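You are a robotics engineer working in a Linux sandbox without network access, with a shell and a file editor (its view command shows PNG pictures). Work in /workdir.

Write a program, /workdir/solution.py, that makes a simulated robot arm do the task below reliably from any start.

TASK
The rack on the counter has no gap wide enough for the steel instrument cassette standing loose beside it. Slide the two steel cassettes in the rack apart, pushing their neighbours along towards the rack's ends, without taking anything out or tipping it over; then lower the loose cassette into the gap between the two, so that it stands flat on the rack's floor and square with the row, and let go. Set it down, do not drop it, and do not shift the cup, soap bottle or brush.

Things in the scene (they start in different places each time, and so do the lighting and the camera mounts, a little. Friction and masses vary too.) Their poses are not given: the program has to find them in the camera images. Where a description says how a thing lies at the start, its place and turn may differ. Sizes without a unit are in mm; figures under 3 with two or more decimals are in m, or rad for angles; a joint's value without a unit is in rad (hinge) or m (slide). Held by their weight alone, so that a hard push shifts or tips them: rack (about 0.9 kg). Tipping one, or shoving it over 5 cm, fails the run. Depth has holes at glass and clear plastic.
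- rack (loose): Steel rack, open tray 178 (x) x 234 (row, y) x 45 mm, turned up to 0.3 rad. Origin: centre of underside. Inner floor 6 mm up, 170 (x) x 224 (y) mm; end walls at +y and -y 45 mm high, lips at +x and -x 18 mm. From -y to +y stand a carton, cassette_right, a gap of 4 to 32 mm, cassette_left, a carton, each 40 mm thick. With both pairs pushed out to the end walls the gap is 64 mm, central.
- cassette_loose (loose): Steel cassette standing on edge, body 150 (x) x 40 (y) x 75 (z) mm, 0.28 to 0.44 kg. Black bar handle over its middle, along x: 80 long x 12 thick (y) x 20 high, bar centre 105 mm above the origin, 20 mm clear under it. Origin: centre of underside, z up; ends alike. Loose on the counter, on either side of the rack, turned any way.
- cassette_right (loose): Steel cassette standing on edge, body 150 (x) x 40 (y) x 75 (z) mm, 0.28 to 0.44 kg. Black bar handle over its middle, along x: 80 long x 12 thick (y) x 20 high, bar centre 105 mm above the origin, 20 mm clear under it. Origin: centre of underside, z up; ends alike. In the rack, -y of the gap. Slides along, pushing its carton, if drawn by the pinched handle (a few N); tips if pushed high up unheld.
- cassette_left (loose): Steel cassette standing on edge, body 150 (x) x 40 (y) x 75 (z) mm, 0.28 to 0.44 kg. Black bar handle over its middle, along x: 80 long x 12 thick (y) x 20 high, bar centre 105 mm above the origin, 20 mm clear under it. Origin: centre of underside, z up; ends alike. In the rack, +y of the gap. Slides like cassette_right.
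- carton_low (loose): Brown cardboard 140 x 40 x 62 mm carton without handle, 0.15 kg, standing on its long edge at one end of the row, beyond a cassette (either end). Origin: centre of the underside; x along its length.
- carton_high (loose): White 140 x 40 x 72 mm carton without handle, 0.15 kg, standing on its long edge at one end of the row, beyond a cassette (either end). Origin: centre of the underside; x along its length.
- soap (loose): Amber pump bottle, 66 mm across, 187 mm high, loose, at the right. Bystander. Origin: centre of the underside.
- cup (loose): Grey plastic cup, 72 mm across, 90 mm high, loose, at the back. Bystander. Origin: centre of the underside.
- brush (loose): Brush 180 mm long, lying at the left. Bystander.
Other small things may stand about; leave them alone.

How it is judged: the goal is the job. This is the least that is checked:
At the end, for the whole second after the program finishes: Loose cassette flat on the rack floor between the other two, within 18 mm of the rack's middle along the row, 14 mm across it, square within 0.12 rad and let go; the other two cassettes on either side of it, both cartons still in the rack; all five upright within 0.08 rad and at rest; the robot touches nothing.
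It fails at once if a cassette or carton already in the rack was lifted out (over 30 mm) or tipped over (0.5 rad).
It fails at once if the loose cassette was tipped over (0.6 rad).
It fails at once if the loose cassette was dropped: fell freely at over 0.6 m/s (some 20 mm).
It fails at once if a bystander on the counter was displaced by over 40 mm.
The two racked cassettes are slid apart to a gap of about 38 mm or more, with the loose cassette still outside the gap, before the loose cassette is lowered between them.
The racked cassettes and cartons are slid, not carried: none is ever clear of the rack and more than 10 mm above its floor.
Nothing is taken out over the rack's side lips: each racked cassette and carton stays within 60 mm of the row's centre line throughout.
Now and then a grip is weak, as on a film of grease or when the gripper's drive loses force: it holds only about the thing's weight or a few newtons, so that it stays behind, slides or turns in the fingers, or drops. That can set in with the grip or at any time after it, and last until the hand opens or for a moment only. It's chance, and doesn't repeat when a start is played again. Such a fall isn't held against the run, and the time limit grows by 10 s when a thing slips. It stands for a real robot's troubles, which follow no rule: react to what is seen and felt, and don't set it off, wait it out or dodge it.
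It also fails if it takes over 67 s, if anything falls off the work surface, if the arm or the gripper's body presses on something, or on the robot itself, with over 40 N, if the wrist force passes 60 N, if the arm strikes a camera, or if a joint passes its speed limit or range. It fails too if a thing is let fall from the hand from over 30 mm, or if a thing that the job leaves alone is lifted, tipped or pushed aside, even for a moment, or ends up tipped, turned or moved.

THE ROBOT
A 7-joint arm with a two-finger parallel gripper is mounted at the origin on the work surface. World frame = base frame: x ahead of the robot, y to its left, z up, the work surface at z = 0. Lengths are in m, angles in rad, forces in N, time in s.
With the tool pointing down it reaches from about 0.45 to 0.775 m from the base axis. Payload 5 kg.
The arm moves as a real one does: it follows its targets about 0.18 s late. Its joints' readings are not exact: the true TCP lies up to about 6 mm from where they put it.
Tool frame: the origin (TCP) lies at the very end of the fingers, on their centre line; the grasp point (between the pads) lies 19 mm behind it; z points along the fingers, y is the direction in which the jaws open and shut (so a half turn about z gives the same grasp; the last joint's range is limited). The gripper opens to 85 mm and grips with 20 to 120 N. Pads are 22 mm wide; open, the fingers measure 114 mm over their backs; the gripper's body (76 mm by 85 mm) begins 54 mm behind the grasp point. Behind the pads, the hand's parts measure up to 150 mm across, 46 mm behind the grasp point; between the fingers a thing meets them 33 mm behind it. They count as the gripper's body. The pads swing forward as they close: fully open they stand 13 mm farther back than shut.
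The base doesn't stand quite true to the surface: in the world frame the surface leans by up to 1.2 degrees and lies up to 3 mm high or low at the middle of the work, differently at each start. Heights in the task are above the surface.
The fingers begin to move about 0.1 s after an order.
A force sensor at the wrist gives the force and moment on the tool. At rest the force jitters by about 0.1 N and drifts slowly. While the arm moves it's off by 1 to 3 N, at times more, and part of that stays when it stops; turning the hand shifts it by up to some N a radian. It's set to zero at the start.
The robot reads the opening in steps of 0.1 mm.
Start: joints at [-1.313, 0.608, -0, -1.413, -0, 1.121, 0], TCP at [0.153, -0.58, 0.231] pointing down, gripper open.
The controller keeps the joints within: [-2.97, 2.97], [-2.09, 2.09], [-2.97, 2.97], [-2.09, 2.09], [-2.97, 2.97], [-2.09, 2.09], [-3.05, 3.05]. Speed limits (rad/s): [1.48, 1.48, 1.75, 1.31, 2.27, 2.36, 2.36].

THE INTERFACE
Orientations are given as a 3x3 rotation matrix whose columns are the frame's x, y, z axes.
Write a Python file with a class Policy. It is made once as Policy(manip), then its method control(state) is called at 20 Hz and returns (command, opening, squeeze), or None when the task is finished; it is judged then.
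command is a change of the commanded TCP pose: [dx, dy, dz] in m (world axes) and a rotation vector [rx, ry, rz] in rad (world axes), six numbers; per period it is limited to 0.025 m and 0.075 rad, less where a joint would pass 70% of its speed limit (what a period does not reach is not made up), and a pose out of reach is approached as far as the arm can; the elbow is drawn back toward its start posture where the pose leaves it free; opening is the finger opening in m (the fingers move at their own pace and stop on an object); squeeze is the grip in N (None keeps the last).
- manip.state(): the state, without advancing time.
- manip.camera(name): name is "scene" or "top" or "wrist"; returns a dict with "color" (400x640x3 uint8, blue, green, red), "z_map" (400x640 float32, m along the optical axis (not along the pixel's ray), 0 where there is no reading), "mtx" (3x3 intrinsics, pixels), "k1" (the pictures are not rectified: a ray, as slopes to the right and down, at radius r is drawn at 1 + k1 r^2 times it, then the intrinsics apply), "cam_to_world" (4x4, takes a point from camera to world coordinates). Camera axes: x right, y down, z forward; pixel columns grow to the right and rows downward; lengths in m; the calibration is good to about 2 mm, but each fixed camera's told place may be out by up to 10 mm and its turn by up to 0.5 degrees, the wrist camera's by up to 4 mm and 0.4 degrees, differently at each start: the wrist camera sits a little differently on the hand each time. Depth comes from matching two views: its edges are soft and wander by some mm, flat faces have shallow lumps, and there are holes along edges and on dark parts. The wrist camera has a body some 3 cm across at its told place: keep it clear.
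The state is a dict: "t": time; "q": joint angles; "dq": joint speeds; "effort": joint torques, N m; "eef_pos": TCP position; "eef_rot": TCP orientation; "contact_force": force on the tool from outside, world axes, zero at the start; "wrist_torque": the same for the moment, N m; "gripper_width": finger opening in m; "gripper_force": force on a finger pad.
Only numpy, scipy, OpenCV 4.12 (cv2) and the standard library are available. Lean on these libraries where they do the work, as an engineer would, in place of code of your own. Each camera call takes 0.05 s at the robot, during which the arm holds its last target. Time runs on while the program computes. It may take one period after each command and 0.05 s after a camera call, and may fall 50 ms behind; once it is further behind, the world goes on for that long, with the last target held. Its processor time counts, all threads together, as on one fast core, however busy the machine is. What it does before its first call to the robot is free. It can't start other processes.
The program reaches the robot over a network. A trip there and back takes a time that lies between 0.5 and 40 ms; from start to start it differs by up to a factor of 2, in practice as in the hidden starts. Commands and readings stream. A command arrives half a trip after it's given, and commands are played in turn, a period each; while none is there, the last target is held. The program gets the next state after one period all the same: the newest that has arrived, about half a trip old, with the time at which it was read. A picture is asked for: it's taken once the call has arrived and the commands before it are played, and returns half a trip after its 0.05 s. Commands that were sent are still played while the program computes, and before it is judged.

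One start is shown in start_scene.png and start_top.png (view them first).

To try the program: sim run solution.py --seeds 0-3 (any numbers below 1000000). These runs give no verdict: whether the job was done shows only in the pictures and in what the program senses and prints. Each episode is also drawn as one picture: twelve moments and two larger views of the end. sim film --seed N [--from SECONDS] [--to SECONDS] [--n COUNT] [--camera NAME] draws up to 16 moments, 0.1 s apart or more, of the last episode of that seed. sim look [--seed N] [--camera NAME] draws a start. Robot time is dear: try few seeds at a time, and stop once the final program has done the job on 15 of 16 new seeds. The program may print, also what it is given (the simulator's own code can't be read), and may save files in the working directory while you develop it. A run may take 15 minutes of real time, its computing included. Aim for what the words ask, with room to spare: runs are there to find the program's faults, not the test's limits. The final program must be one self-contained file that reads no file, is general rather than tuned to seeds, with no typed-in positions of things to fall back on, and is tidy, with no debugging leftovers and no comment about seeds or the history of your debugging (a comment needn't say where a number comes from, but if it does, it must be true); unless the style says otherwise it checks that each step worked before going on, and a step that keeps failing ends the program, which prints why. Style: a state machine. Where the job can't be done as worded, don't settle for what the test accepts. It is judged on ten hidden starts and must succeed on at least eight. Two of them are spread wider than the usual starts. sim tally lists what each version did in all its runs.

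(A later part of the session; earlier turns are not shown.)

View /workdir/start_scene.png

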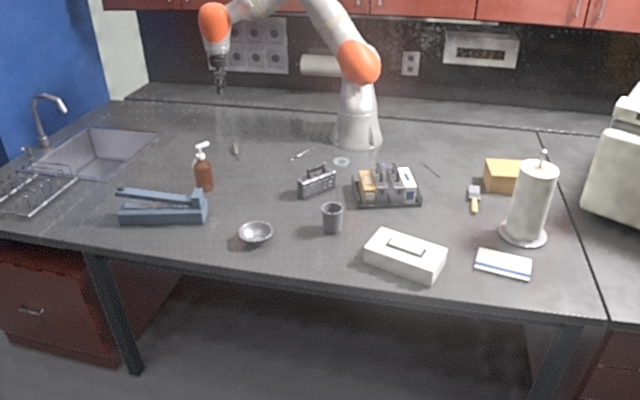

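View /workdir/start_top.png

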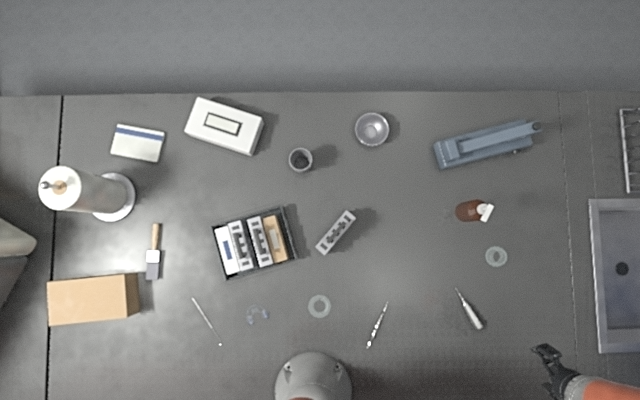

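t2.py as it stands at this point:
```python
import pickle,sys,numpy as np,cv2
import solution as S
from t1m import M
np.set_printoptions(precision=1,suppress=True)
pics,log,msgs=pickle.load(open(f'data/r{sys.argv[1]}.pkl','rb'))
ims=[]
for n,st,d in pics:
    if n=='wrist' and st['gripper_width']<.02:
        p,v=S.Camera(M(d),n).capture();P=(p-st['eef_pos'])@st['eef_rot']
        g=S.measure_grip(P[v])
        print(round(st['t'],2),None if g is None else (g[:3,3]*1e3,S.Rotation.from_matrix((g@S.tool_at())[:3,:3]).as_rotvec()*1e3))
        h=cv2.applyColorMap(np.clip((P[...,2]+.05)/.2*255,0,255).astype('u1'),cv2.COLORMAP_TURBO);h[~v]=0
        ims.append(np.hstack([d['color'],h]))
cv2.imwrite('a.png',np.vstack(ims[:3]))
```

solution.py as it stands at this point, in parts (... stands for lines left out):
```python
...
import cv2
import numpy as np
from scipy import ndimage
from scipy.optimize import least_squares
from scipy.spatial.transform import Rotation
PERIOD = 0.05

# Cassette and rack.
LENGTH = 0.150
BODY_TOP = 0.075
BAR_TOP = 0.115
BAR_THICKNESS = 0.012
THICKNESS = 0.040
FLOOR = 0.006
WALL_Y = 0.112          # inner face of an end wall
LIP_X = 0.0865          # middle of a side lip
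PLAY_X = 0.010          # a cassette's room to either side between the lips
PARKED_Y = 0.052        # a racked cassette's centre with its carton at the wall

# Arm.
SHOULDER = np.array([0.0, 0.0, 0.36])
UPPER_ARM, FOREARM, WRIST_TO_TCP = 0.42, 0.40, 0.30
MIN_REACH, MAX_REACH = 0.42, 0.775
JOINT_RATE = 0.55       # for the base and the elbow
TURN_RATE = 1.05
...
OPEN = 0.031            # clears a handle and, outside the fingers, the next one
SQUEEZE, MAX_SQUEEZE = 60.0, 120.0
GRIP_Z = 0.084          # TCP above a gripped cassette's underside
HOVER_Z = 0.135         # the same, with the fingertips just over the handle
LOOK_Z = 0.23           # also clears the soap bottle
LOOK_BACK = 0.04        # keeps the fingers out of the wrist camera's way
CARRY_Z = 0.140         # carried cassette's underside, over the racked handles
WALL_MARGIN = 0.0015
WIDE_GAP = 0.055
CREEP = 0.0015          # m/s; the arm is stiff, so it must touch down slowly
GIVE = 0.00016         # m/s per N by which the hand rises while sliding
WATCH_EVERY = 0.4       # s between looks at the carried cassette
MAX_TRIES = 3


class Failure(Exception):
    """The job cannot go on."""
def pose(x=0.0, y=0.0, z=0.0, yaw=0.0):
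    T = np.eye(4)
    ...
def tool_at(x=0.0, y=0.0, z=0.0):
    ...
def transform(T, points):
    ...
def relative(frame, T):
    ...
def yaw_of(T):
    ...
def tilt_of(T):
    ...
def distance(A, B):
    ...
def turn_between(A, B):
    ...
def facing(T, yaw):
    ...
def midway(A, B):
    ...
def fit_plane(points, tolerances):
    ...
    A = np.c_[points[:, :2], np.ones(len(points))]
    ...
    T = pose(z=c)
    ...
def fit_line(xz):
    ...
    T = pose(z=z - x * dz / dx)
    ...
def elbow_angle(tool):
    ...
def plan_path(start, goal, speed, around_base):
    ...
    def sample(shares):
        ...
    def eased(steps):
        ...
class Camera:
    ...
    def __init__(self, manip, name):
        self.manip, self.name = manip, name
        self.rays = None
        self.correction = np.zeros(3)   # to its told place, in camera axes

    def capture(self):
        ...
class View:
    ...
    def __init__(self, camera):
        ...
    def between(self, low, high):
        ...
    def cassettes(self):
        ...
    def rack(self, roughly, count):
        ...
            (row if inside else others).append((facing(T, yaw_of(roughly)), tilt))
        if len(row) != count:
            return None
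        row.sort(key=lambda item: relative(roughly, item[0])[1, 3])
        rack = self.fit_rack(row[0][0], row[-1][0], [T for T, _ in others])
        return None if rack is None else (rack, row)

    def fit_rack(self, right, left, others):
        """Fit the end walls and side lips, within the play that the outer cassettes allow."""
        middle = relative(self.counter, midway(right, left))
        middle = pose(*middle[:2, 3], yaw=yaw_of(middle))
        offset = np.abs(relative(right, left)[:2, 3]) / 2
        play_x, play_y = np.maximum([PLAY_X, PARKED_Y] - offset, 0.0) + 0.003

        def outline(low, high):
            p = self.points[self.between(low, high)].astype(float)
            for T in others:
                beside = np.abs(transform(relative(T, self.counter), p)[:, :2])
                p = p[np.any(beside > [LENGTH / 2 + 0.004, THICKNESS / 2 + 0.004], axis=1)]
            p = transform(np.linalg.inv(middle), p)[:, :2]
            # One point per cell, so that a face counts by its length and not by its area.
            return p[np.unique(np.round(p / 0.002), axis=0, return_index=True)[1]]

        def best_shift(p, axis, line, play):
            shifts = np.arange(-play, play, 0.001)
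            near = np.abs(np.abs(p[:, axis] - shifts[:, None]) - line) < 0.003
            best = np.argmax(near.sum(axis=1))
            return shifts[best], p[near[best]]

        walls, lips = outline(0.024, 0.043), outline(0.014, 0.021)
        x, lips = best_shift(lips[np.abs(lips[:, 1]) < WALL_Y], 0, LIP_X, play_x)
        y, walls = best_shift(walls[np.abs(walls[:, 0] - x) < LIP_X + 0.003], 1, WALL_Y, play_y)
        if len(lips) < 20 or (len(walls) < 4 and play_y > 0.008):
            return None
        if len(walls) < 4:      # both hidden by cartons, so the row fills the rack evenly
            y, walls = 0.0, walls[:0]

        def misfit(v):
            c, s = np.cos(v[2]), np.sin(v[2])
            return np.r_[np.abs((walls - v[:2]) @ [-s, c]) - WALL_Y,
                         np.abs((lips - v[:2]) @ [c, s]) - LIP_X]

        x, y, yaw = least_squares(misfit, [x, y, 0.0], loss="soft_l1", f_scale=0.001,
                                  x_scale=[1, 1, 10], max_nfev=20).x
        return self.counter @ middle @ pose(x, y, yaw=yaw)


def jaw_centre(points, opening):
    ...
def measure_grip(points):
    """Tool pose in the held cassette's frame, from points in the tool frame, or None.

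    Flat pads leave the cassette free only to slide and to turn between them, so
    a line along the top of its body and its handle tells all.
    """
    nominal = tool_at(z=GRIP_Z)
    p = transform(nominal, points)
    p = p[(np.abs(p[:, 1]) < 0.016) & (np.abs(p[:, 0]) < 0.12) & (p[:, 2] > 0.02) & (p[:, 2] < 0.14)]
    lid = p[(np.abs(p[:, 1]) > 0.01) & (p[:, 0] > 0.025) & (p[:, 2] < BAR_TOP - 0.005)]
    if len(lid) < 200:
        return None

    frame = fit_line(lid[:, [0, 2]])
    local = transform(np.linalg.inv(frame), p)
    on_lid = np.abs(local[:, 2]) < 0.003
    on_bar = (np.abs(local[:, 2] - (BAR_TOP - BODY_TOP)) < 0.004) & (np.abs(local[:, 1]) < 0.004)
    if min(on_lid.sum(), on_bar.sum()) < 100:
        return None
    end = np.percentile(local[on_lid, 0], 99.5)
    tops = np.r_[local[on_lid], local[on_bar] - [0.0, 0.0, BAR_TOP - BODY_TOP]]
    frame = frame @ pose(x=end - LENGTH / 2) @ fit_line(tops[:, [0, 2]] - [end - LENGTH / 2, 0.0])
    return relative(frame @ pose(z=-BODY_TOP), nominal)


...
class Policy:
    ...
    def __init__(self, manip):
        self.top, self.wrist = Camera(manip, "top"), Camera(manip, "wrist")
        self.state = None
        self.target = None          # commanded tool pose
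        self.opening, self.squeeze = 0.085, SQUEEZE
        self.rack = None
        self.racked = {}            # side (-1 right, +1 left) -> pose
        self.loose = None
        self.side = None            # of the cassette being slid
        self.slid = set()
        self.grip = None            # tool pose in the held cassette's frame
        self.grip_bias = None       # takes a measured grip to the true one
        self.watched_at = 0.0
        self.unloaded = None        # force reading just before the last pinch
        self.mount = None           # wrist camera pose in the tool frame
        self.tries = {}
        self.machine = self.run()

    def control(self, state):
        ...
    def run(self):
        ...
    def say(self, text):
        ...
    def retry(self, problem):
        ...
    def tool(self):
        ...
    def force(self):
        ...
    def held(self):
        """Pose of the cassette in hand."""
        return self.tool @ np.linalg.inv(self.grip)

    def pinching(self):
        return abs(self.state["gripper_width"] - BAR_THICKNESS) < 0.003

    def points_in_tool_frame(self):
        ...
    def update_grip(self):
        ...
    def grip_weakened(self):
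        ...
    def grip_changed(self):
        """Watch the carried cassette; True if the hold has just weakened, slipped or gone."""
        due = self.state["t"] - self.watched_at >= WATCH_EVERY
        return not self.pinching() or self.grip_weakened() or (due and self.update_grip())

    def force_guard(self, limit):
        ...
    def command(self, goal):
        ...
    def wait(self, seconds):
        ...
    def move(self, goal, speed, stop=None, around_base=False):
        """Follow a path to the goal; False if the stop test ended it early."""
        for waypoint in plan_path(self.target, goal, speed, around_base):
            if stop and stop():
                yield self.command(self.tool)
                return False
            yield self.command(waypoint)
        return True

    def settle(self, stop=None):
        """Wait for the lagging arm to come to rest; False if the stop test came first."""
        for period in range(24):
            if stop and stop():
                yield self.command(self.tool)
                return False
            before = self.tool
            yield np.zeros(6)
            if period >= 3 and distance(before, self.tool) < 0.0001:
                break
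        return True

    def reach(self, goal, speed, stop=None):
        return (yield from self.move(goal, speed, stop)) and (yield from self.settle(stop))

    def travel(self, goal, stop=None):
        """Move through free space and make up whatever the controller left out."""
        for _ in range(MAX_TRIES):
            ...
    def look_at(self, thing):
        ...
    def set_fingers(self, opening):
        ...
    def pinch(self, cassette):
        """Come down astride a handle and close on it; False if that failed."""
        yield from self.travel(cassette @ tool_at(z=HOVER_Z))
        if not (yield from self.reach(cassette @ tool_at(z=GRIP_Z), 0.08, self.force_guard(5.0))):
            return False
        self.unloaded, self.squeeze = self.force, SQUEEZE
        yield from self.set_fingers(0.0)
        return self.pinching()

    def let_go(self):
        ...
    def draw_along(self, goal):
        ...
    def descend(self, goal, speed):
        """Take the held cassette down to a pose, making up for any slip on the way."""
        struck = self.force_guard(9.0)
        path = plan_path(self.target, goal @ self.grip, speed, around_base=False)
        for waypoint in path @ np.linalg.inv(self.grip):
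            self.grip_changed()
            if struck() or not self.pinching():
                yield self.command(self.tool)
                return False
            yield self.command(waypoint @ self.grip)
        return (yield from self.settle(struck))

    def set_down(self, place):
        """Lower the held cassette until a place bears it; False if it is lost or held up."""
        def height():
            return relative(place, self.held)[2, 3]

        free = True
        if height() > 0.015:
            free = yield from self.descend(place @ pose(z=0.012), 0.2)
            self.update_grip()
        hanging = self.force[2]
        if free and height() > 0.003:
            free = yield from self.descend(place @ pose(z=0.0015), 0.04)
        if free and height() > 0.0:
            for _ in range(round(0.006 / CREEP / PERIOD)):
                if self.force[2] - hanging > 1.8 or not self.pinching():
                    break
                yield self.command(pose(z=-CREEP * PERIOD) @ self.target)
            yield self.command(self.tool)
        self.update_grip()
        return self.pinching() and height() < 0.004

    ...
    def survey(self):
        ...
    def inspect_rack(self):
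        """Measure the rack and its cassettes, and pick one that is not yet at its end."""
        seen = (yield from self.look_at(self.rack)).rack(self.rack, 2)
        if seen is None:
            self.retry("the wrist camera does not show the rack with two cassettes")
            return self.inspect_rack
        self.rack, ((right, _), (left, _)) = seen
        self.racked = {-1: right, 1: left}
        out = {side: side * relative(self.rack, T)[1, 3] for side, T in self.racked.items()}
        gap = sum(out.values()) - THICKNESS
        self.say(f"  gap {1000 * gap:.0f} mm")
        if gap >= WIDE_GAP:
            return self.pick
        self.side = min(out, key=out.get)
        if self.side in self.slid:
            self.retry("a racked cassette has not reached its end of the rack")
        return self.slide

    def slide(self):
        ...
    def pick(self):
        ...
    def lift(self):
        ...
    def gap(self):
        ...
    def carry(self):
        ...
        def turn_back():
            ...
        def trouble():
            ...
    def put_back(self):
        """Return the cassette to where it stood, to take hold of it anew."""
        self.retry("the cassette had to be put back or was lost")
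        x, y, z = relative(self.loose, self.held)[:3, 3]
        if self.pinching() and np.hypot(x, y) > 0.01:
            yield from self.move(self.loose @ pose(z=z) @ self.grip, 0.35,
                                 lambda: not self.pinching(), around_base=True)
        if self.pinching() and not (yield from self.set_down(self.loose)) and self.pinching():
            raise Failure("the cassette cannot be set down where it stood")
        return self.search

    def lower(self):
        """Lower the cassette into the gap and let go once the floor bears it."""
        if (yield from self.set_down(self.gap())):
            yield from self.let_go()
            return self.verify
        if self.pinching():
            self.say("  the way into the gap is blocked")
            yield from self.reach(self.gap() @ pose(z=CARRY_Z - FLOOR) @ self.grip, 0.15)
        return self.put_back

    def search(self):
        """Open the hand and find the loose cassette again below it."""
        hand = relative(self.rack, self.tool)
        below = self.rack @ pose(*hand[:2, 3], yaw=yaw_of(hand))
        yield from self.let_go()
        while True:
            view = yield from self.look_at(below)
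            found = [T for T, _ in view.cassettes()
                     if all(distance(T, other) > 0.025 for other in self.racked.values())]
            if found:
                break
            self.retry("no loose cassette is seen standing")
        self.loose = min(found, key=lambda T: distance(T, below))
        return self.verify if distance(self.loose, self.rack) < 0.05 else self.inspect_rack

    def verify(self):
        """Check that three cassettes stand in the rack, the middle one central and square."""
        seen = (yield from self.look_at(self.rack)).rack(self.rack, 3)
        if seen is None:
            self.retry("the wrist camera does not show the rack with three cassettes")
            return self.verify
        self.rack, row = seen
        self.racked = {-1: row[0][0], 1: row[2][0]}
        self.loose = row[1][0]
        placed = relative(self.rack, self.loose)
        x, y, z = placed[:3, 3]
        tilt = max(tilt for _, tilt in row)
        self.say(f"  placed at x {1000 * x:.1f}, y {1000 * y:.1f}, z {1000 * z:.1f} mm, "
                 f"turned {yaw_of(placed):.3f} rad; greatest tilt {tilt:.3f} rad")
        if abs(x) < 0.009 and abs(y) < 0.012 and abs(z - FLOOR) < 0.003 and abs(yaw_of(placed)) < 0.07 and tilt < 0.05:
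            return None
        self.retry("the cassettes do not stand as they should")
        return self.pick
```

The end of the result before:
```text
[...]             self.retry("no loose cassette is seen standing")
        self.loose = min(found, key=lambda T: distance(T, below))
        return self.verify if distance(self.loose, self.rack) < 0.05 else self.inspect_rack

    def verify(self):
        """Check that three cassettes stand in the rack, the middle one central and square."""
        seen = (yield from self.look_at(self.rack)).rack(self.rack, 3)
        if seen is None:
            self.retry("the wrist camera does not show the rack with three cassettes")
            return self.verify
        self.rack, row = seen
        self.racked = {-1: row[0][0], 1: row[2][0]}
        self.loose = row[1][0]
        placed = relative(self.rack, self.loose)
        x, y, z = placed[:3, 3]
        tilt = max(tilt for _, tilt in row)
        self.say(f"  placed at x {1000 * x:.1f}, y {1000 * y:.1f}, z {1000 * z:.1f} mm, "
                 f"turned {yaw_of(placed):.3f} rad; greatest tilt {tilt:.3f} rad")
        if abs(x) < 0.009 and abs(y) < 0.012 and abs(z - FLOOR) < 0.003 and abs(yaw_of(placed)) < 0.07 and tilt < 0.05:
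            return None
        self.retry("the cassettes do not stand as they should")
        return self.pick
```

```bash
cd /workdir; cat > ed.py <<'E'
s=open('solution.py').read()
def rep(a,b):
    global s
    assert s.count(a)==1,a
    s=s.replace(a,b)
rep('''        return abs(self.state["gripper_width"] - BAR_THICKNESS) < 0.003''','''        """Whether a handle is between the pads, which yield a little when squeezed."""
        return BAR_THICKNESS / 2 < self.state["gripper_width"] < BAR_THICKNESS + 0.004''')
rep('''        due = self.state["t"] - self.watched_at >= WATCH_EVERY
''','''        interval = WATCH_EVERY / 2 if self.squeeze == MAX_SQUEEZE else WATCH_EVERY
        due = self.state["t"] - self.watched_at >= interval
''')
rep("GIVE = 0.00016  ","GIVE = 0.00016   ")
rep("        self.rays = None\n","        self.rays = None\n        self.pose = None                # at the last picture\n")
rep("pose(z=0.0015), 0.04","pose(z=0.002), 0.04")
rep("FLOOR = 0.006\n","CARTON_TOPS = 0.062, 0.072\nFLOOR = 0.006\n")
rep('''    def fit_rack(self''','''    def carton_beside(self, cassette, side):
        """Whether the level top of a standing carton shows on that side of a cassette."""
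        p = transform(relative(cassette, self.counter), self.points[self.valid])
        tops = p[(np.abs(p[:, 0]) < 0.04) & (np.abs(side * p[:, 1] - THICKNESS) < 0.01), 2]
        return len(tops) > 0 and min(abs(np.median(tops) - top) for top in CARTON_TOPS) < 0.004

    def fit_rack(self''')
rep('''        """Check that three cassettes stand in the rack, the middle one central and square."""
        seen = (yield from self.look_at(self.rack)).rack(self.rack, 3)
''','''        """Check that all five stand in the rack, the middle one central and square."""
        view = yield from self.look_at(self.rack)
        seen = view.rack(self.rack, 3)
''')
rep('''        self.loose = row[1][0]
''','''        if not all(view.carton_beside(T, side) for side, T in self.racked.items()):
            self.retry("a carton is not seen standing in the rack")
            return self.verify
        self.loose = row[1][0]
''')
rep('''        if abs(x) < 0.009 and abs(y) < 0.012 and abs(z - FLOOR) < 0.003 and abs(yaw_of(placed)) < 0.07 and tilt < 0.05:
''','''        if (abs(x) < 0.009 and abs(y) < 0.012 and abs(z - FLOOR) < 0.003
                and abs(yaw_of(placed)) < 0.07 and tilt < 0.05):
''')
open('solution.py','w').write(s)
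E
python3 ed.py; cat > fin.sh <<'E'
sim run solution.py --seeds $1 > out.txt; grep -vE "printed|drawn| s  (survey|inspect_rack|slide|lift|carry|verify|lower|pick)$" out.txt | sed 's/(forces smoothed.*limit)//'
E
bash fin.sh 17; bash fin.sh 100-107
```

```text
seed 17: ran (32.65 s)
  peaks : {'wrist_N': 5.87, 'joint_speed': 0.41}
      4.5 s    gap 25 mm
     10.8 s    gap 44 mm
     17.0 s    gap 60 mm
     31.3 s    placed at x -1.0, y -1.9, z 6.1 mm, turned -0.007 rad; greatest tilt 0.008 rad
     31.3 s  done: the cassette stands in the gap
1 run
seed 100: ran (37.86 s)
  peaks : {'wrist_N': 6.27, 'joint_speed': 0.45}
      5.5 s    gap 12 mm
     12.3 s    gap 41 mm
     18.8 s    gap 60 mm
     36.5 s    placed at x -0.3, y -1.9, z 5.9 mm, turned -0.006 rad; greatest tilt 0.008 rad
     36.5 s  done: the cassette stands in the gap
seed 101: ran (33.37 s)
  peaks : {'wrist_N': 4.75, 'joint_speed': 0.42}
      3.4 s    gap 17 mm
     10.1 s    gap 43 mm
     16.2 s    gap 60 mm
     32.0 s    placed at x 0.1, y 0.2, z 6.1 mm, turned 0.001 rad; greatest tilt 0.004 rad
     32.0 s  done: the cassette stands in the gap
seed 102: ran (34.11 s)
  peaks : {'wrist_N': 6.03, 'joint_speed': 0.43}
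      5.7 s    gap 28 mm
     11.9 s    gap 45 mm
     18.0 s    gap 60 mm
     32.7 s    placed at x 0.6, y -2.1, z 6.0 mm, turned 0.003 rad; greatest tilt 0.012 rad
     32.7 s  done: the cassette stands in the gap
seed 103: ran (33.4 s)
  peaks : {'wrist_N': 6.66, 'joint_speed': 0.45}
      4.0 s    gap 15 mm
     10.6 s    gap 39 mm
     17.2 s    gap 61 mm
     32.0 s    placed at x -1.4, y -0.5, z 6.4 mm, turned 0.006 rad; greatest tilt 0.006 rad
     32.0 s  done: the cassette stands in the gap
seed 104: ran (55.79 s)
  peaks : {'wrist_N': 6.72, 'joint_speed': 0.39}
      4.9 s    gap 19 mm
     11.6 s    gap 44 mm
     17.8 s    gap 60 mm
     27.9 s    the cassette has slipped 46 mm in the fingers
     28.3 s    the cassette has slipped 46 mm in the fingers
     28.7 s    the cassette has slipped 46 mm in the fingers
     29.1 s    the cassette has slipped 46 mm in the fingers
     29.1 s    the way into the gap is blocked
     30.9 s  put_back
     30.9 s    the cassette had to be put back or was lost; trying again
     36.1 s  search
     40.0 s    gap 60 mm
     54.4 s    placed at x 1.2, y -0.7, z 6.1 mm, turned 0.002 rad; greatest tilt 0.006 rad
     54.4 s  done: the cassette stands in the gap
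seed 105: ran (43.46 s)
  peaks : {'wrist_N': 5.03, 'joint_speed': 0.37}
      5.0 s    gap 14 mm
     11.5 s    gap 37 mm
     17.9 s    gap 60 mm
     22.8 s    the grip has gone weak
     22.9 s  put_back
     22.9 s    the cassette had to be put back or was lost; trying again
     23.1 s  search
     27.1 s    gap 60 mm
     42.1 s    placed at x -0.2, y 1.2, z 5.8 mm, turned 0.003 rad; greatest tilt 0.006 rad
     42.1 s  done: the cassette stands in the gap
seed 106: ran (46.88 s)
  peaks : {'wrist_N': 5.94, 'joint_speed': 0.43}
      4.0 s    gap 12 mm
     10.6 s    gap 37 mm
     17.3 s    gap 60 mm
     23.1 s    the cassette has slipped 3 mm in the fingers
     23.2 s  put_back
     23.2 s    the cassette had to be put back or was lost; trying again
     26.0 s  search
     30.2 s    gap 60 mm
     45.5 s    placed at x -0.6, y 1.9, z 5.6 mm, turned 0.001 rad; greatest tilt 0.006 rad
     45.5 s  done: the cassette stands in the gap
seed 107: ran (36.49 s)
  peaks : {'wrist_N': 5.64, 'joint_speed': 0.42}
      4.9 s    gap 24 mm
     11.2 s    gap 43 mm
     17.4 s    gap 59 mm
     35.1 s    placed at x -1.8, y 1.4, z 5.8 mm, turned 0.007 rad; greatest tilt 0.008 rad
     35.1 s  done: the cassette stands in the gap
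8 run
```

```bash
cd /workdir; grep -A32 "seed 104: ran" out.txt | sed -n 10,30p; sim film --seed 104 --from 27 --to 30 --n 16 --camera wrist
```

View /workdir/pics/part_1_104.png

```text
     11.6 s  slide
     16.8 s  inspect_rack
     17.8 s    gap 60 mm
     17.8 s  pick
     22.5 s  lift
     24.2 s  carry
     26.2 s  lower
     27.9 s    the cassette has slipped 46 mm in the fingers
     28.3 s    the cassette has slipped 46 mm in the fingers
     28.7 s    the cassette has slipped 46 mm in the fingers
     29.1 s    the cassette has slipped 46 mm in the fingers
     29.1 s    the way into the gap is blocked
     30.9 s  put_back
     30.9 s    the cassette had to be put back or was lost; trying again
     36.1 s  search
     38.3 s  inspect_rack
     40.0 s    gap 60 mm
     40.0 s  pick
     44.8 s  lift
     46.5 s  carry
     48.5 s  lower
picture: /workdir/pics/part_1_104.png
```

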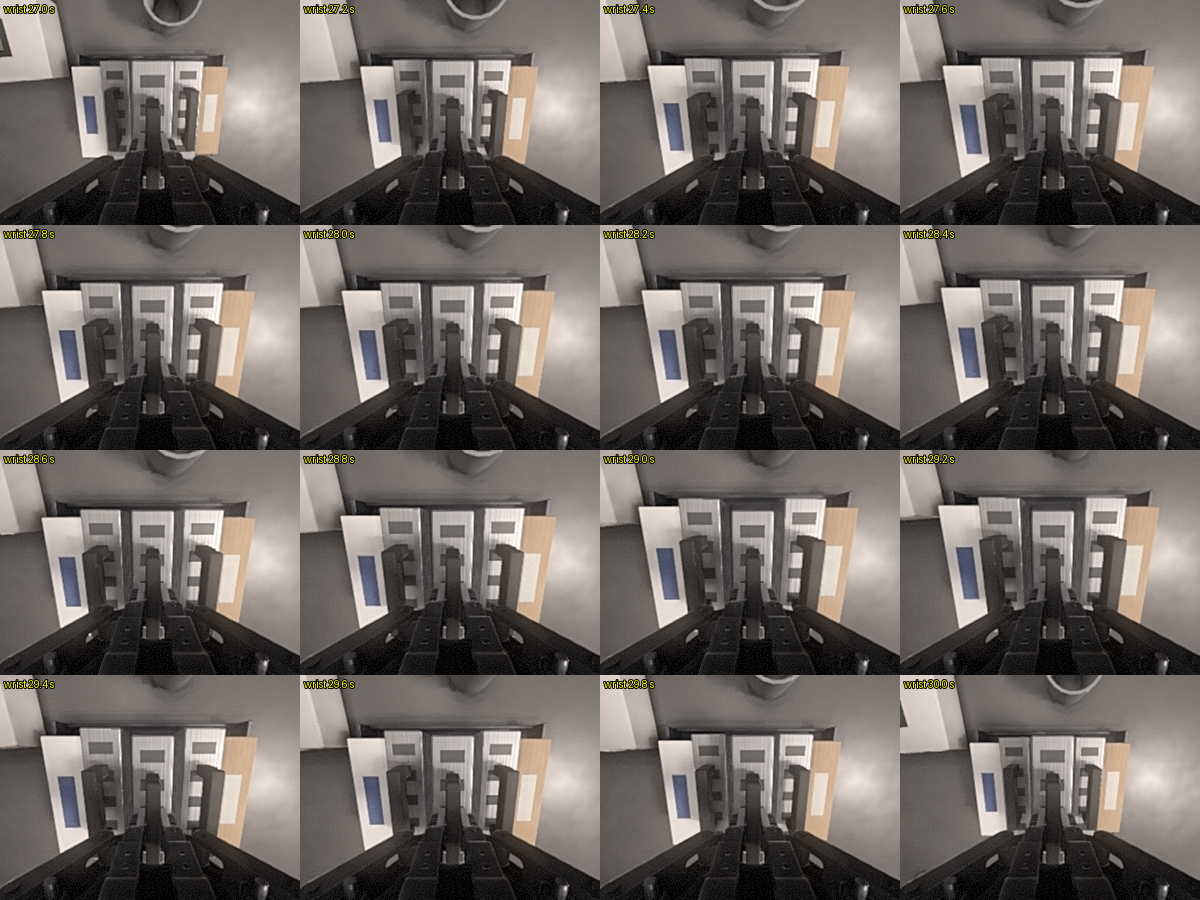

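```bash
cd /workdir; cat > ed.py <<'E'
s=open('solution.py').read()
def rep(a,b):
    global s
    assert s.count(a)==1,a
    s=s.replace(a,b)
def between(a,b,new):
    global s
    i=s.index(a);j=s.index(b,i);s=s[:i]+new+s[j:]
rep("(p[:, 0] > 0.025) & (p[:, 2] < BAR_TOP - 0.005)]","(np.abs(p[:, 0] - 0.048) < 0.022) & (p[:, 2] < BAR_TOP - 0.005)]")
rep('''    if min(on_lid.sum(), on_bar.sum()) < 100:
        return None
    end = np.percentile(local[on_lid, 0], 99.5)
''','''    along = np.sort(local[on_lid & (local[:, 0] > 0.025), 0])
    if min(len(along), on_bar.sum()) < 100:
        return None
    # The body ends at the first break; whatever lies level with it beyond is something else.
    end = along[np.argmax(np.diff(along, append=np.inf) > 0.003)]
    on_lid &= local[:, 0] <= end
''')
rep('''            if stop and stop():
                yield self.command(self.tool)
                return False
            yield self.command(waypoint)''','''            if stop and stop():
                return False
            yield self.command(waypoint)''')
rep('''            if stop and stop():
                yield self.command(self.tool)
                return False
            before''','''            if stop and stop():
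                return False
            before''')
rep('''    def reach(self''','''    def halt(self):
        """On meeting something, take back the lead that the commands have over the arm."""
        here = self.tool
        steps = int(distance(self.target, here) / 0.02) + 1
        step = self.command(here) / steps
        for _ in range(steps):
            yield step
        yield from self.settle()
        self.target = self.tool

    def reach(self''')
rep('''self.force_guard(5.0))):
''','''self.force_guard(5.0))):
            yield from self.halt()
''')
rep('''                yield self.command(self.tool)
                self.say("  the slide''','''                yield from self.halt()
                self.say("  the slide''')
between("        for waypoint in path @ np.linalg.inv","    def set_down",'''        for waypoint in path @ np.linalg.inv(self.grip):
            self.grip_changed()
            if struck() or not self.pinching():
                break
            yield self.command(waypoint @ self.grip)
        else:
            if (yield from self.settle(struck)):
                self.target = self.tool
                return True
        yield from self.halt()
        return False

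''')
rep("return relative(place, self.held)[2, 3]","return relative(place, self.target @ np.linalg.inv(self.grip))[2, 3]")
rep("x, y, z = relative(self.loose, self.held)[:3, 3]","x, y, z = relative(self.loose, self.target @ np.linalg.inv(self.grip))[:3, 3]")
rep('''        return self.tool @ np.linalg.inv(self.grip)
''','''        return self.target @ np.linalg.inv(self.grip)
''')
rep('"""Pose of the cassette in hand."""','"""Where the commands so far put the cassette in hand."""')
s=s.replace("relative(place, self.target @ np.linalg.inv(self.grip))","relative(place, self.held)").replace("relative(self.loose, self.target @ np.linalg.inv(self.grip))","relative(self.loose, self.held)")
open('solution.py','w').write(s)
E
python3 ed.py; for i in 49182 53971; do python3 t2.py $i; done
cat > inj.py <<'E'

_Q=Policy
class Policy(_Q):
    def control(s,st):
        n=sum(m=='search' for t,m in s.msgs)
        t0=[t for t,m in s.msgs if m=='lift']
        if n<2 and len(t0)==n+1 and st['t']>t0[-1]+(1.05,2.6)[n] and s.opening==0:
            st=dict(st,gripper_force=20.0)
        return _Q.control(s,st)
E
cat solution.py devtail.py inj.py > dev2.py; sim run dev2.py --seeds 1;  bash fin.sh 104
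```

```text
22.96 (array([ 1. ,  0. , 83.9]), array([0., 2., 0.]))
26.48 (array([ 0.5,  0. , 84. ]), array([0. , 2.1, 0. ]))
28.3 (array([ 0.5,  0. , 84. ]), array([0. , 1.8, 0. ]))
24.54 (array([ 0.9,  0. , 84.1]), array([ 0. , -1.2,  0. ]))
28.56 (array([ 1. ,  0. , 84.1]), array([ 0. , -1.6,  0. ]))
30.38 (array([ 1. ,  0. , 84.2]), array([ 0. , -1.1,  0. ]))
seed 1: ran (66.7 s, 0.06 s of it while the program computed)
  peaks (forces smoothed over 0.04 s; joint_speed as a share of its limit): {'wrist_N': 5.73, 'joint_speed': 0.41}
  printed:
      0.0 s  survey
      0.5 s  inspect_rack
      3.7 s    gap 11 mm
      3.7 s  slide
      9.3 s  inspect_rack
     10.3 s    gap 35 mm
     10.3 s  slide
     15.8 s  inspect_rack
     16.8 s    gap 59 mm
     16.8 s  pick
     22.3 s  lift
     23.4 s    the grip has gone weak
     23.4 s  put_back
     23.4 s    the cassette had to be put back or was lost; trying again
     26.9 s  search
     29.0 s  inspect_rack
     31.4 s    gap 59 mm
     31.4 s  pick
     36.9 s  lift
     38.5 s  carry
     39.5 s    the grip has gone weak
     39.5 s  put_back
     39.5 s    the cassette had to be put back or was lost; trying again
     44.5 s  search
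     46.7 s  inspect_rack
     49.1 s    gap 59 mm
     49.1 s  pick
     54.6 s  lift
     56.2 s  carry
     59.1 s  lower
     64.3 s  verify
     65.3 s    placed at x -0.7, y 0.7, z 5.8 mm, turned 0.004 rad; greatest tilt 0.006 rad
     65.3 s  done: the cassette stands in the gap
    log 49182
seed 1 drawn, picture: /workdir/pics/film_49_1.png
1 run
seed 104: ran (33.65 s)
  peaks : {'wrist_N': 5.58, 'joint_speed': 0.39}
      4.9 s    gap 19 mm
     11.6 s    gap 44 mm
     17.8 s    gap 60 mm
     32.3 s    placed at x -1.2, y -0.1, z 6.1 mm, turned -0.010 rad; greatest tilt 0.006 rad
     32.3 s  done: the cassette stands in the gap
1 run
```

```bash
cd /workdir; cat > ed.py <<'E'
s=open('solution.py').read()
def rep(a,b):
    global s
    assert s.count(a)==1,a
    s=s.replace(a,b)
rep("        self.slid = set()\n","        self.slid = set()\n        self.gap_known = False      # measured, and nothing has entered it since\n")
rep("        if gap >= WIDE_GAP:\n","        if gap >= WIDE_GAP:\n            self.gap_known = True\n")
rep('''        if (yield from self.set_down(self.gap())):
''','''        self.gap_known = False
        if (yield from self.set_down(self.gap())):
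''')
rep('''        self.loose = min(found, key=lambda T: distance(T, below))
        return self.verify if distance(self.loose, self.rack) < 0.05 else self.inspect_rack
''','''        before, self.loose = self.loose, min(found, key=lambda T: distance(T, below))
        if distance(self.loose, self.rack) < 0.05:
            return self.verify
        return self.pick if self.gap_known and distance(self.loose, before) < 0.01 else self.inspect_rack
''')
open('solution.py','w').write(s)
E
python3 ed.py; bash fin.sh 200-207
```

```text
seed 200: ran (33.8 s)
  peaks : {'wrist_N': 6.0, 'joint_speed': 0.41}
      4.7 s    gap 22 mm
      7.8 s    the grip has gone weak
     11.2 s    gap 41 mm
     17.5 s    gap 58 mm
     32.4 s    placed at x 0.1, y 1.4, z 5.8 mm, turned 0.001 rad; greatest tilt 0.007 rad
     32.4 s  done: the cassette stands in the gap
seed 201: ran (34.78 s)
  peaks : {'wrist_N': 5.03, 'joint_speed': 0.41}
      4.7 s    gap 21 mm
     11.2 s    gap 44 mm
     17.4 s    gap 60 mm
     33.4 s    placed at x 0.1, y -2.1, z 6.0 mm, turned -0.003 rad; greatest tilt 0.004 rad
     33.4 s  done: the cassette stands in the gap
seed 202: ran (36.33 s)
  peaks : {'wrist_N': 5.16, 'joint_speed': 0.43}
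      5.5 s    gap 21 mm
     11.9 s    gap 41 mm
     14.9 s    the grip has gone weak
     18.2 s    gap 60 mm
     35.0 s    placed at x -0.5, y -0.7, z 6.0 mm, turned 0.007 rad; greatest tilt 0.005 rad
     35.0 s  done: the cassette stands in the gap
seed 203: ran (35.24 s)
  peaks : {'wrist_N': 5.97, 'joint_speed': 0.44}
      5.6 s    gap 18 mm
     12.3 s    gap 42 mm
     18.6 s    gap 59 mm
     33.9 s    placed at x -0.4, y 0.4, z 5.8 mm, turned 0.003 rad; greatest tilt 0.004 rad
     33.9 s  done: the cassette stands in the gap
seed 204: ran (36.57 s)
  peaks : {'wrist_N': 5.46, 'joint_speed': 0.41}
      5.3 s    gap 14 mm
     12.0 s    gap 40 mm
     18.5 s    gap 61 mm
     28.8 s    the grip has gone weak
     28.8 s    the cassette has slipped 3 mm in the fingers
     35.2 s    placed at x -1.1, y 0.4, z 6.8 mm, turned -0.004 rad; greatest tilt 0.007 rad
     35.2 s  done: the cassette stands in the gap
seed 205: ran (44.38 s)
  peaks : {'wrist_N': 6.33, 'joint_speed': 0.4}
      4.8 s    gap 17 mm
     11.5 s    gap 45 mm
     17.7 s    gap 60 mm
     23.0 s    the grip has gone weak
     23.0 s  put_back
     23.0 s    the cassette had to be put back or was lost; trying again
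     27.1 s    the cassette has slipped 5 mm in the fingers
     27.1 s  search
     43.0 s    placed at x -0.4, y -1.4, z 6.0 mm, turned -0.002 rad; greatest tilt 0.006 rad
     43.0 s  done: the cassette stands in the gap
seed 206: ran (36.13 s)
  peaks : {'wrist_N': 5.42, 'joint_speed': 0.42}
      4.8 s    gap 18 mm
     11.5 s    gap 43 mm
     17.7 s    gap 60 mm
     34.7 s    placed at x -0.3, y -0.8, z 6.0 mm, turned 0.001 rad; greatest tilt 0.004 rad
     34.7 s  done: the cassette stands in the gap
seed 207: ran (38.23 s)
  peaks : {'wrist_N': 5.89, 'joint_speed': 0.42}
      5.3 s    gap 12 mm
     12.1 s    gap 39 mm
     18.6 s    gap 60 mm
     36.9 s    placed at x 0.0, y -0.2, z 6.4 mm, turned 0.007 rad; greatest tilt 0.008 rad
     36.9 s  done: the cassette stands in the gap
8 run
```

```bash
cd /workdir; bash fin.sh 208-215; sim tally | tail -8; ls -t pics | head -20
```

```text
seed 208: ran (34.93 s)
  peaks : {'wrist_N': 5.4, 'joint_speed': 0.38}
      5.1 s    gap 22 mm
     11.6 s    gap 45 mm
     17.8 s    gap 59 mm
     33.6 s    placed at x 0.0, y -1.5, z 5.8 mm, turned -0.000 rad; greatest tilt 0.009 rad
     33.6 s  done: the cassette stands in the gap
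seed 209: ran (33.46 s)
  peaks : {'wrist_N': 5.54, 'joint_speed': 0.42}
      4.1 s    gap 18 mm
     10.8 s    gap 45 mm
     17.0 s    gap 60 mm
     32.1 s    placed at x -0.3, y -0.5, z 5.8 mm, turned 0.005 rad; greatest tilt 0.003 rad
     32.1 s  done: the cassette stands in the gap
seed 210: ran (33.72 s)
  peaks : {'wrist_N': 6.0, 'joint_speed': 0.38}
      4.9 s    gap 27 mm
     11.2 s    gap 44 mm
     17.3 s    gap 60 mm
     32.3 s    placed at x -0.5, y -0.1, z 6.2 mm, turned -0.005 rad; greatest tilt 0.005 rad
     32.3 s  done: the cassette stands in the gap
seed 211: ran (33.97 s)
  peaks : {'wrist_N': 5.06, 'joint_speed': 0.38}
      4.9 s    gap 14 mm
     11.4 s    gap 38 mm
     17.9 s    gap 60 mm
     32.6 s    placed at x -0.1, y -1.3, z 6.2 mm, turned -0.001 rad; greatest tilt 0.008 rad
     32.6 s  done: the cassette stands in the gap
seed 212: ran (34.04 s)
  peaks : {'wrist_N': 6.3, 'joint_speed': 0.45}
      3.2 s    gap 8 mm
      9.8 s    gap 34 mm
     16.5 s    gap 60 mm
     32.7 s    placed at x -0.6, y 0.8, z 6.1 mm, turned 0.004 rad; greatest tilt 0.005 rad
     32.7 s  done: the cassette stands in the gap
seed 213: ran (40.63 s)
  peaks : {'wrist_N': 9.72, 'joint_speed': 0.39}
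      4.0 s    gap 8 mm
      7.7 s    the grip has gone weak
      8.6 s    the slide is cut short
     10.7 s    gap 27 mm
     17.3 s    gap 51 mm
     17.3 s    a racked cassette has not reached its end of the rack; trying again
     23.2 s    gap 60 mm
     39.2 s    placed at x -0.9, y -0.5, z 5.9 mm, turned -0.006 rad; greatest tilt 0.006 rad
     39.2 s  done: the cassette stands in the gap
seed 214: ran (36.33 s)
  peaks : {'wrist_N': 6.04, 'joint_speed': 0.44}
      5.4 s    gap 14 mm
     12.1 s    gap 40 mm
     18.6 s    gap 60 mm
     34.9 s    placed at x -0.2, y -1.9, z 6.2 mm, turned -0.002 rad; greatest tilt 0.005 rad
     34.9 s  done: the cassette stands in the gap
seed 215: ran (33.99 s)
  peaks : {'wrist_N': 4.85, 'joint_speed': 0.41}
      4.9 s    gap 26 mm
     11.3 s    gap 44 mm
     17.4 s    gap 59 mm
     32.6 s    placed at x -0.5, y 0.5, z 5.6 mm, turned 0.001 rad; greatest tilt 0.004 rad
     32.6 s  done: the cassette stands in the gap
8 run
version 5, dev.py: 1 runs, on seeds 4; peak wrist force 13 N, highest fall 0 mm, largest shift of a thing to be left alone 0 mm
version 6, dev.py: 9 runs, on seeds 4,9-16; peak wrist force 10 N, highest fall 0 mm, largest shift of a thing to be left alone 0 mm
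version 7, dev2.py: 1 runs, on seeds 16; peak wrist force 6 N, highest fall 0 mm, largest shift of a thing to be left alone 0 mm
version 8, dev.py: 8 runs, on seeds 17-24; peak wrist force 12 N, highest fall 0 mm, largest shift of a thing to be left alone 0 mm
version 9, solution.py: 9 runs, on seeds 17,100-107; peak wrist force 7 N, highest fall 0 mm, largest shift of a thing to be left alone 0 mm
version 10, dev2.py: 1 runs, on seeds 1; peak wrist force 6 N, highest fall 0 mm, largest shift of a thing to be left alone 0 mm
version 11, solution.py: 1 runs, on seeds 104; peak wrist force 6 N, highest fall 0 mm, largest shift of a thing to be left alone 0 mm
version 12, solution.py as it stands: 16 runs, on seeds 200-215; peak wrist force 10 N, highest fall 0 mm, largest shift of a thing to be left alone 0 mm
film_66_215.png
film_66_214.png
film_66_213.png
film_66_212.png
film_66_211.png
film_66_210.png
film_66_209.png
film_66_208.png
film_58_207.png
film_58_206.png
film_58_205.png
film_58_204.png
film_58_203.png
film_58_202.png
film_58_201.png
film_58_200.png
film_50_104.png
film_49_1.png
part_1_104.png
film_48_107.png
```

```bash
cd /workdir; python3 - <<'E'
import cv2,numpy as np
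ims=[]
for s in range(200,216):
    im=cv2.imread(f'pics/film_{58 if s<208 else 66}_{s}.png')[675:,:600]
    ims.append(cv2.resize(im[:340,100:500],(400,340)))
cv2.imwrite('a.png',np.vstack([np.hstack(ims[i:i+4]) for i in range(0,16,4)]))
E
sim film --seed 213 --from 7.2 --to 9.6 --n 12 --camera wrist; cp $(ls -t pics/part*|head -1) b.png; python3 -m pyflakes solution.py 2>&1|head -3; grep -nE "seed|open\(|pickle" solution.py
```

View /workdir/a.png

View /workdir/b.png

```text
picture: /workdir/pics/part_2_213.png
```

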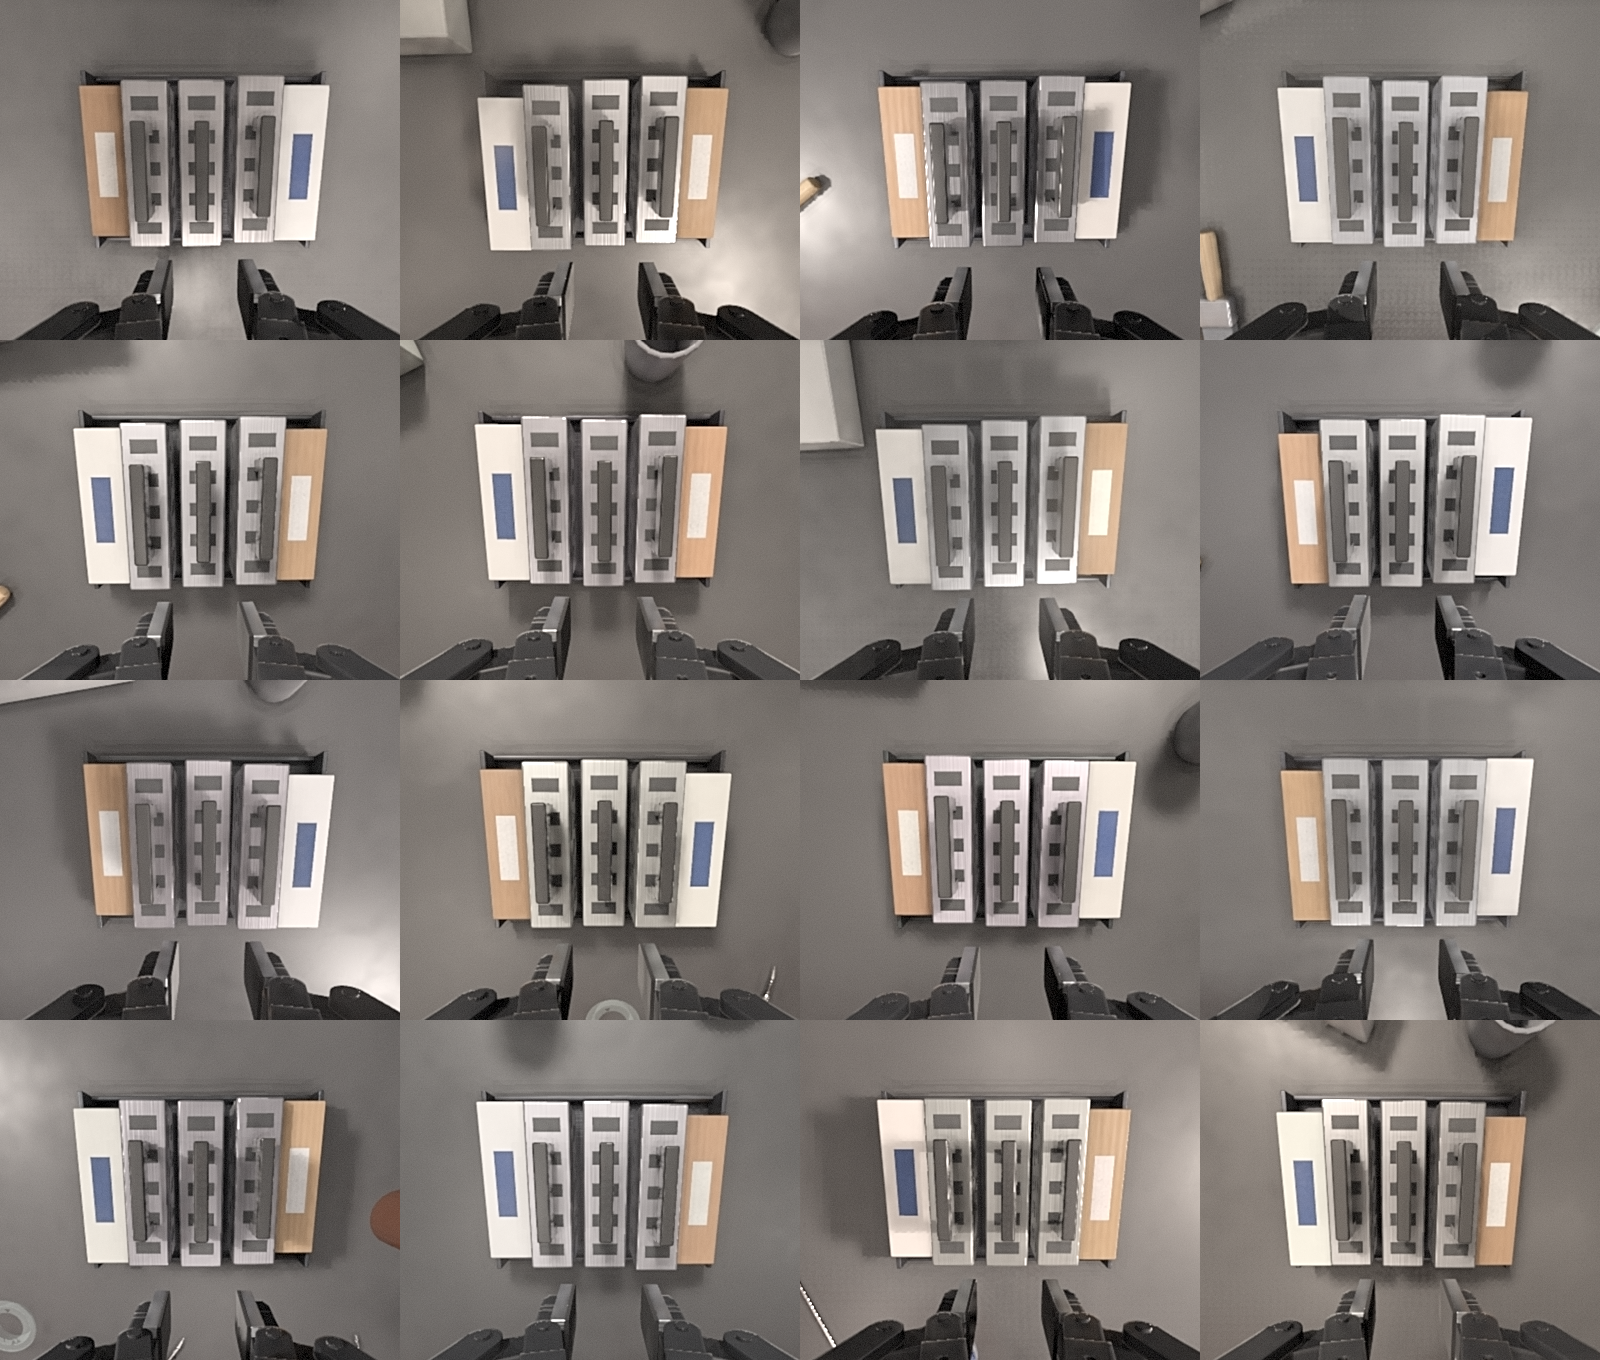

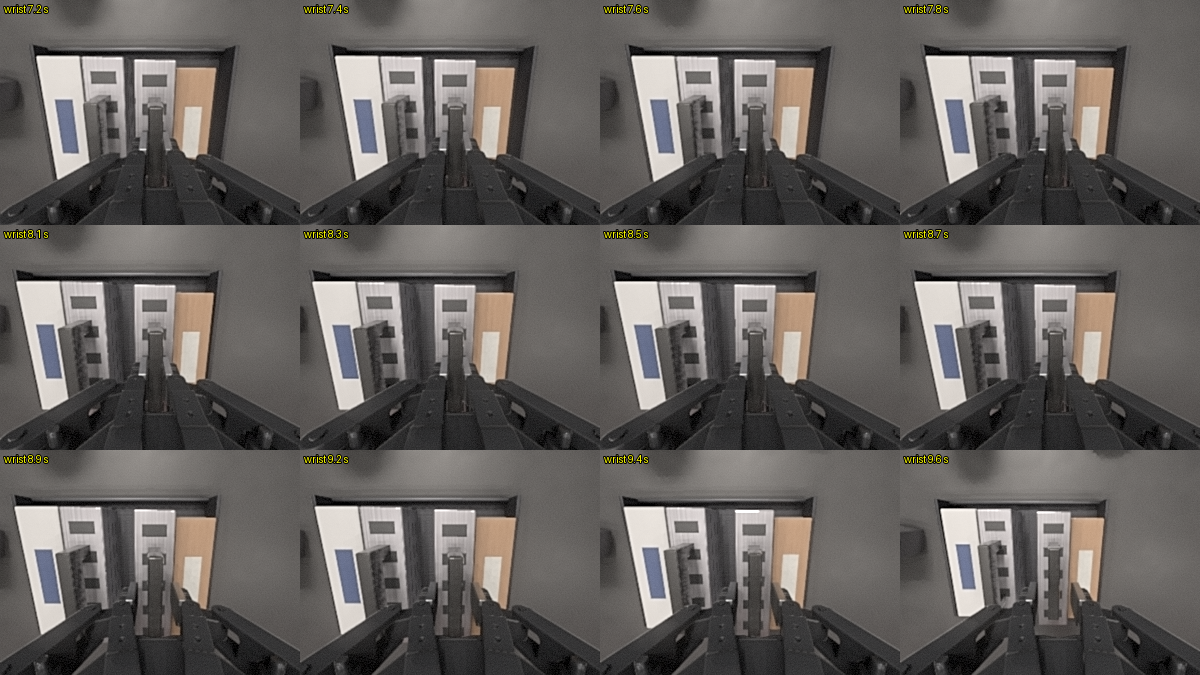

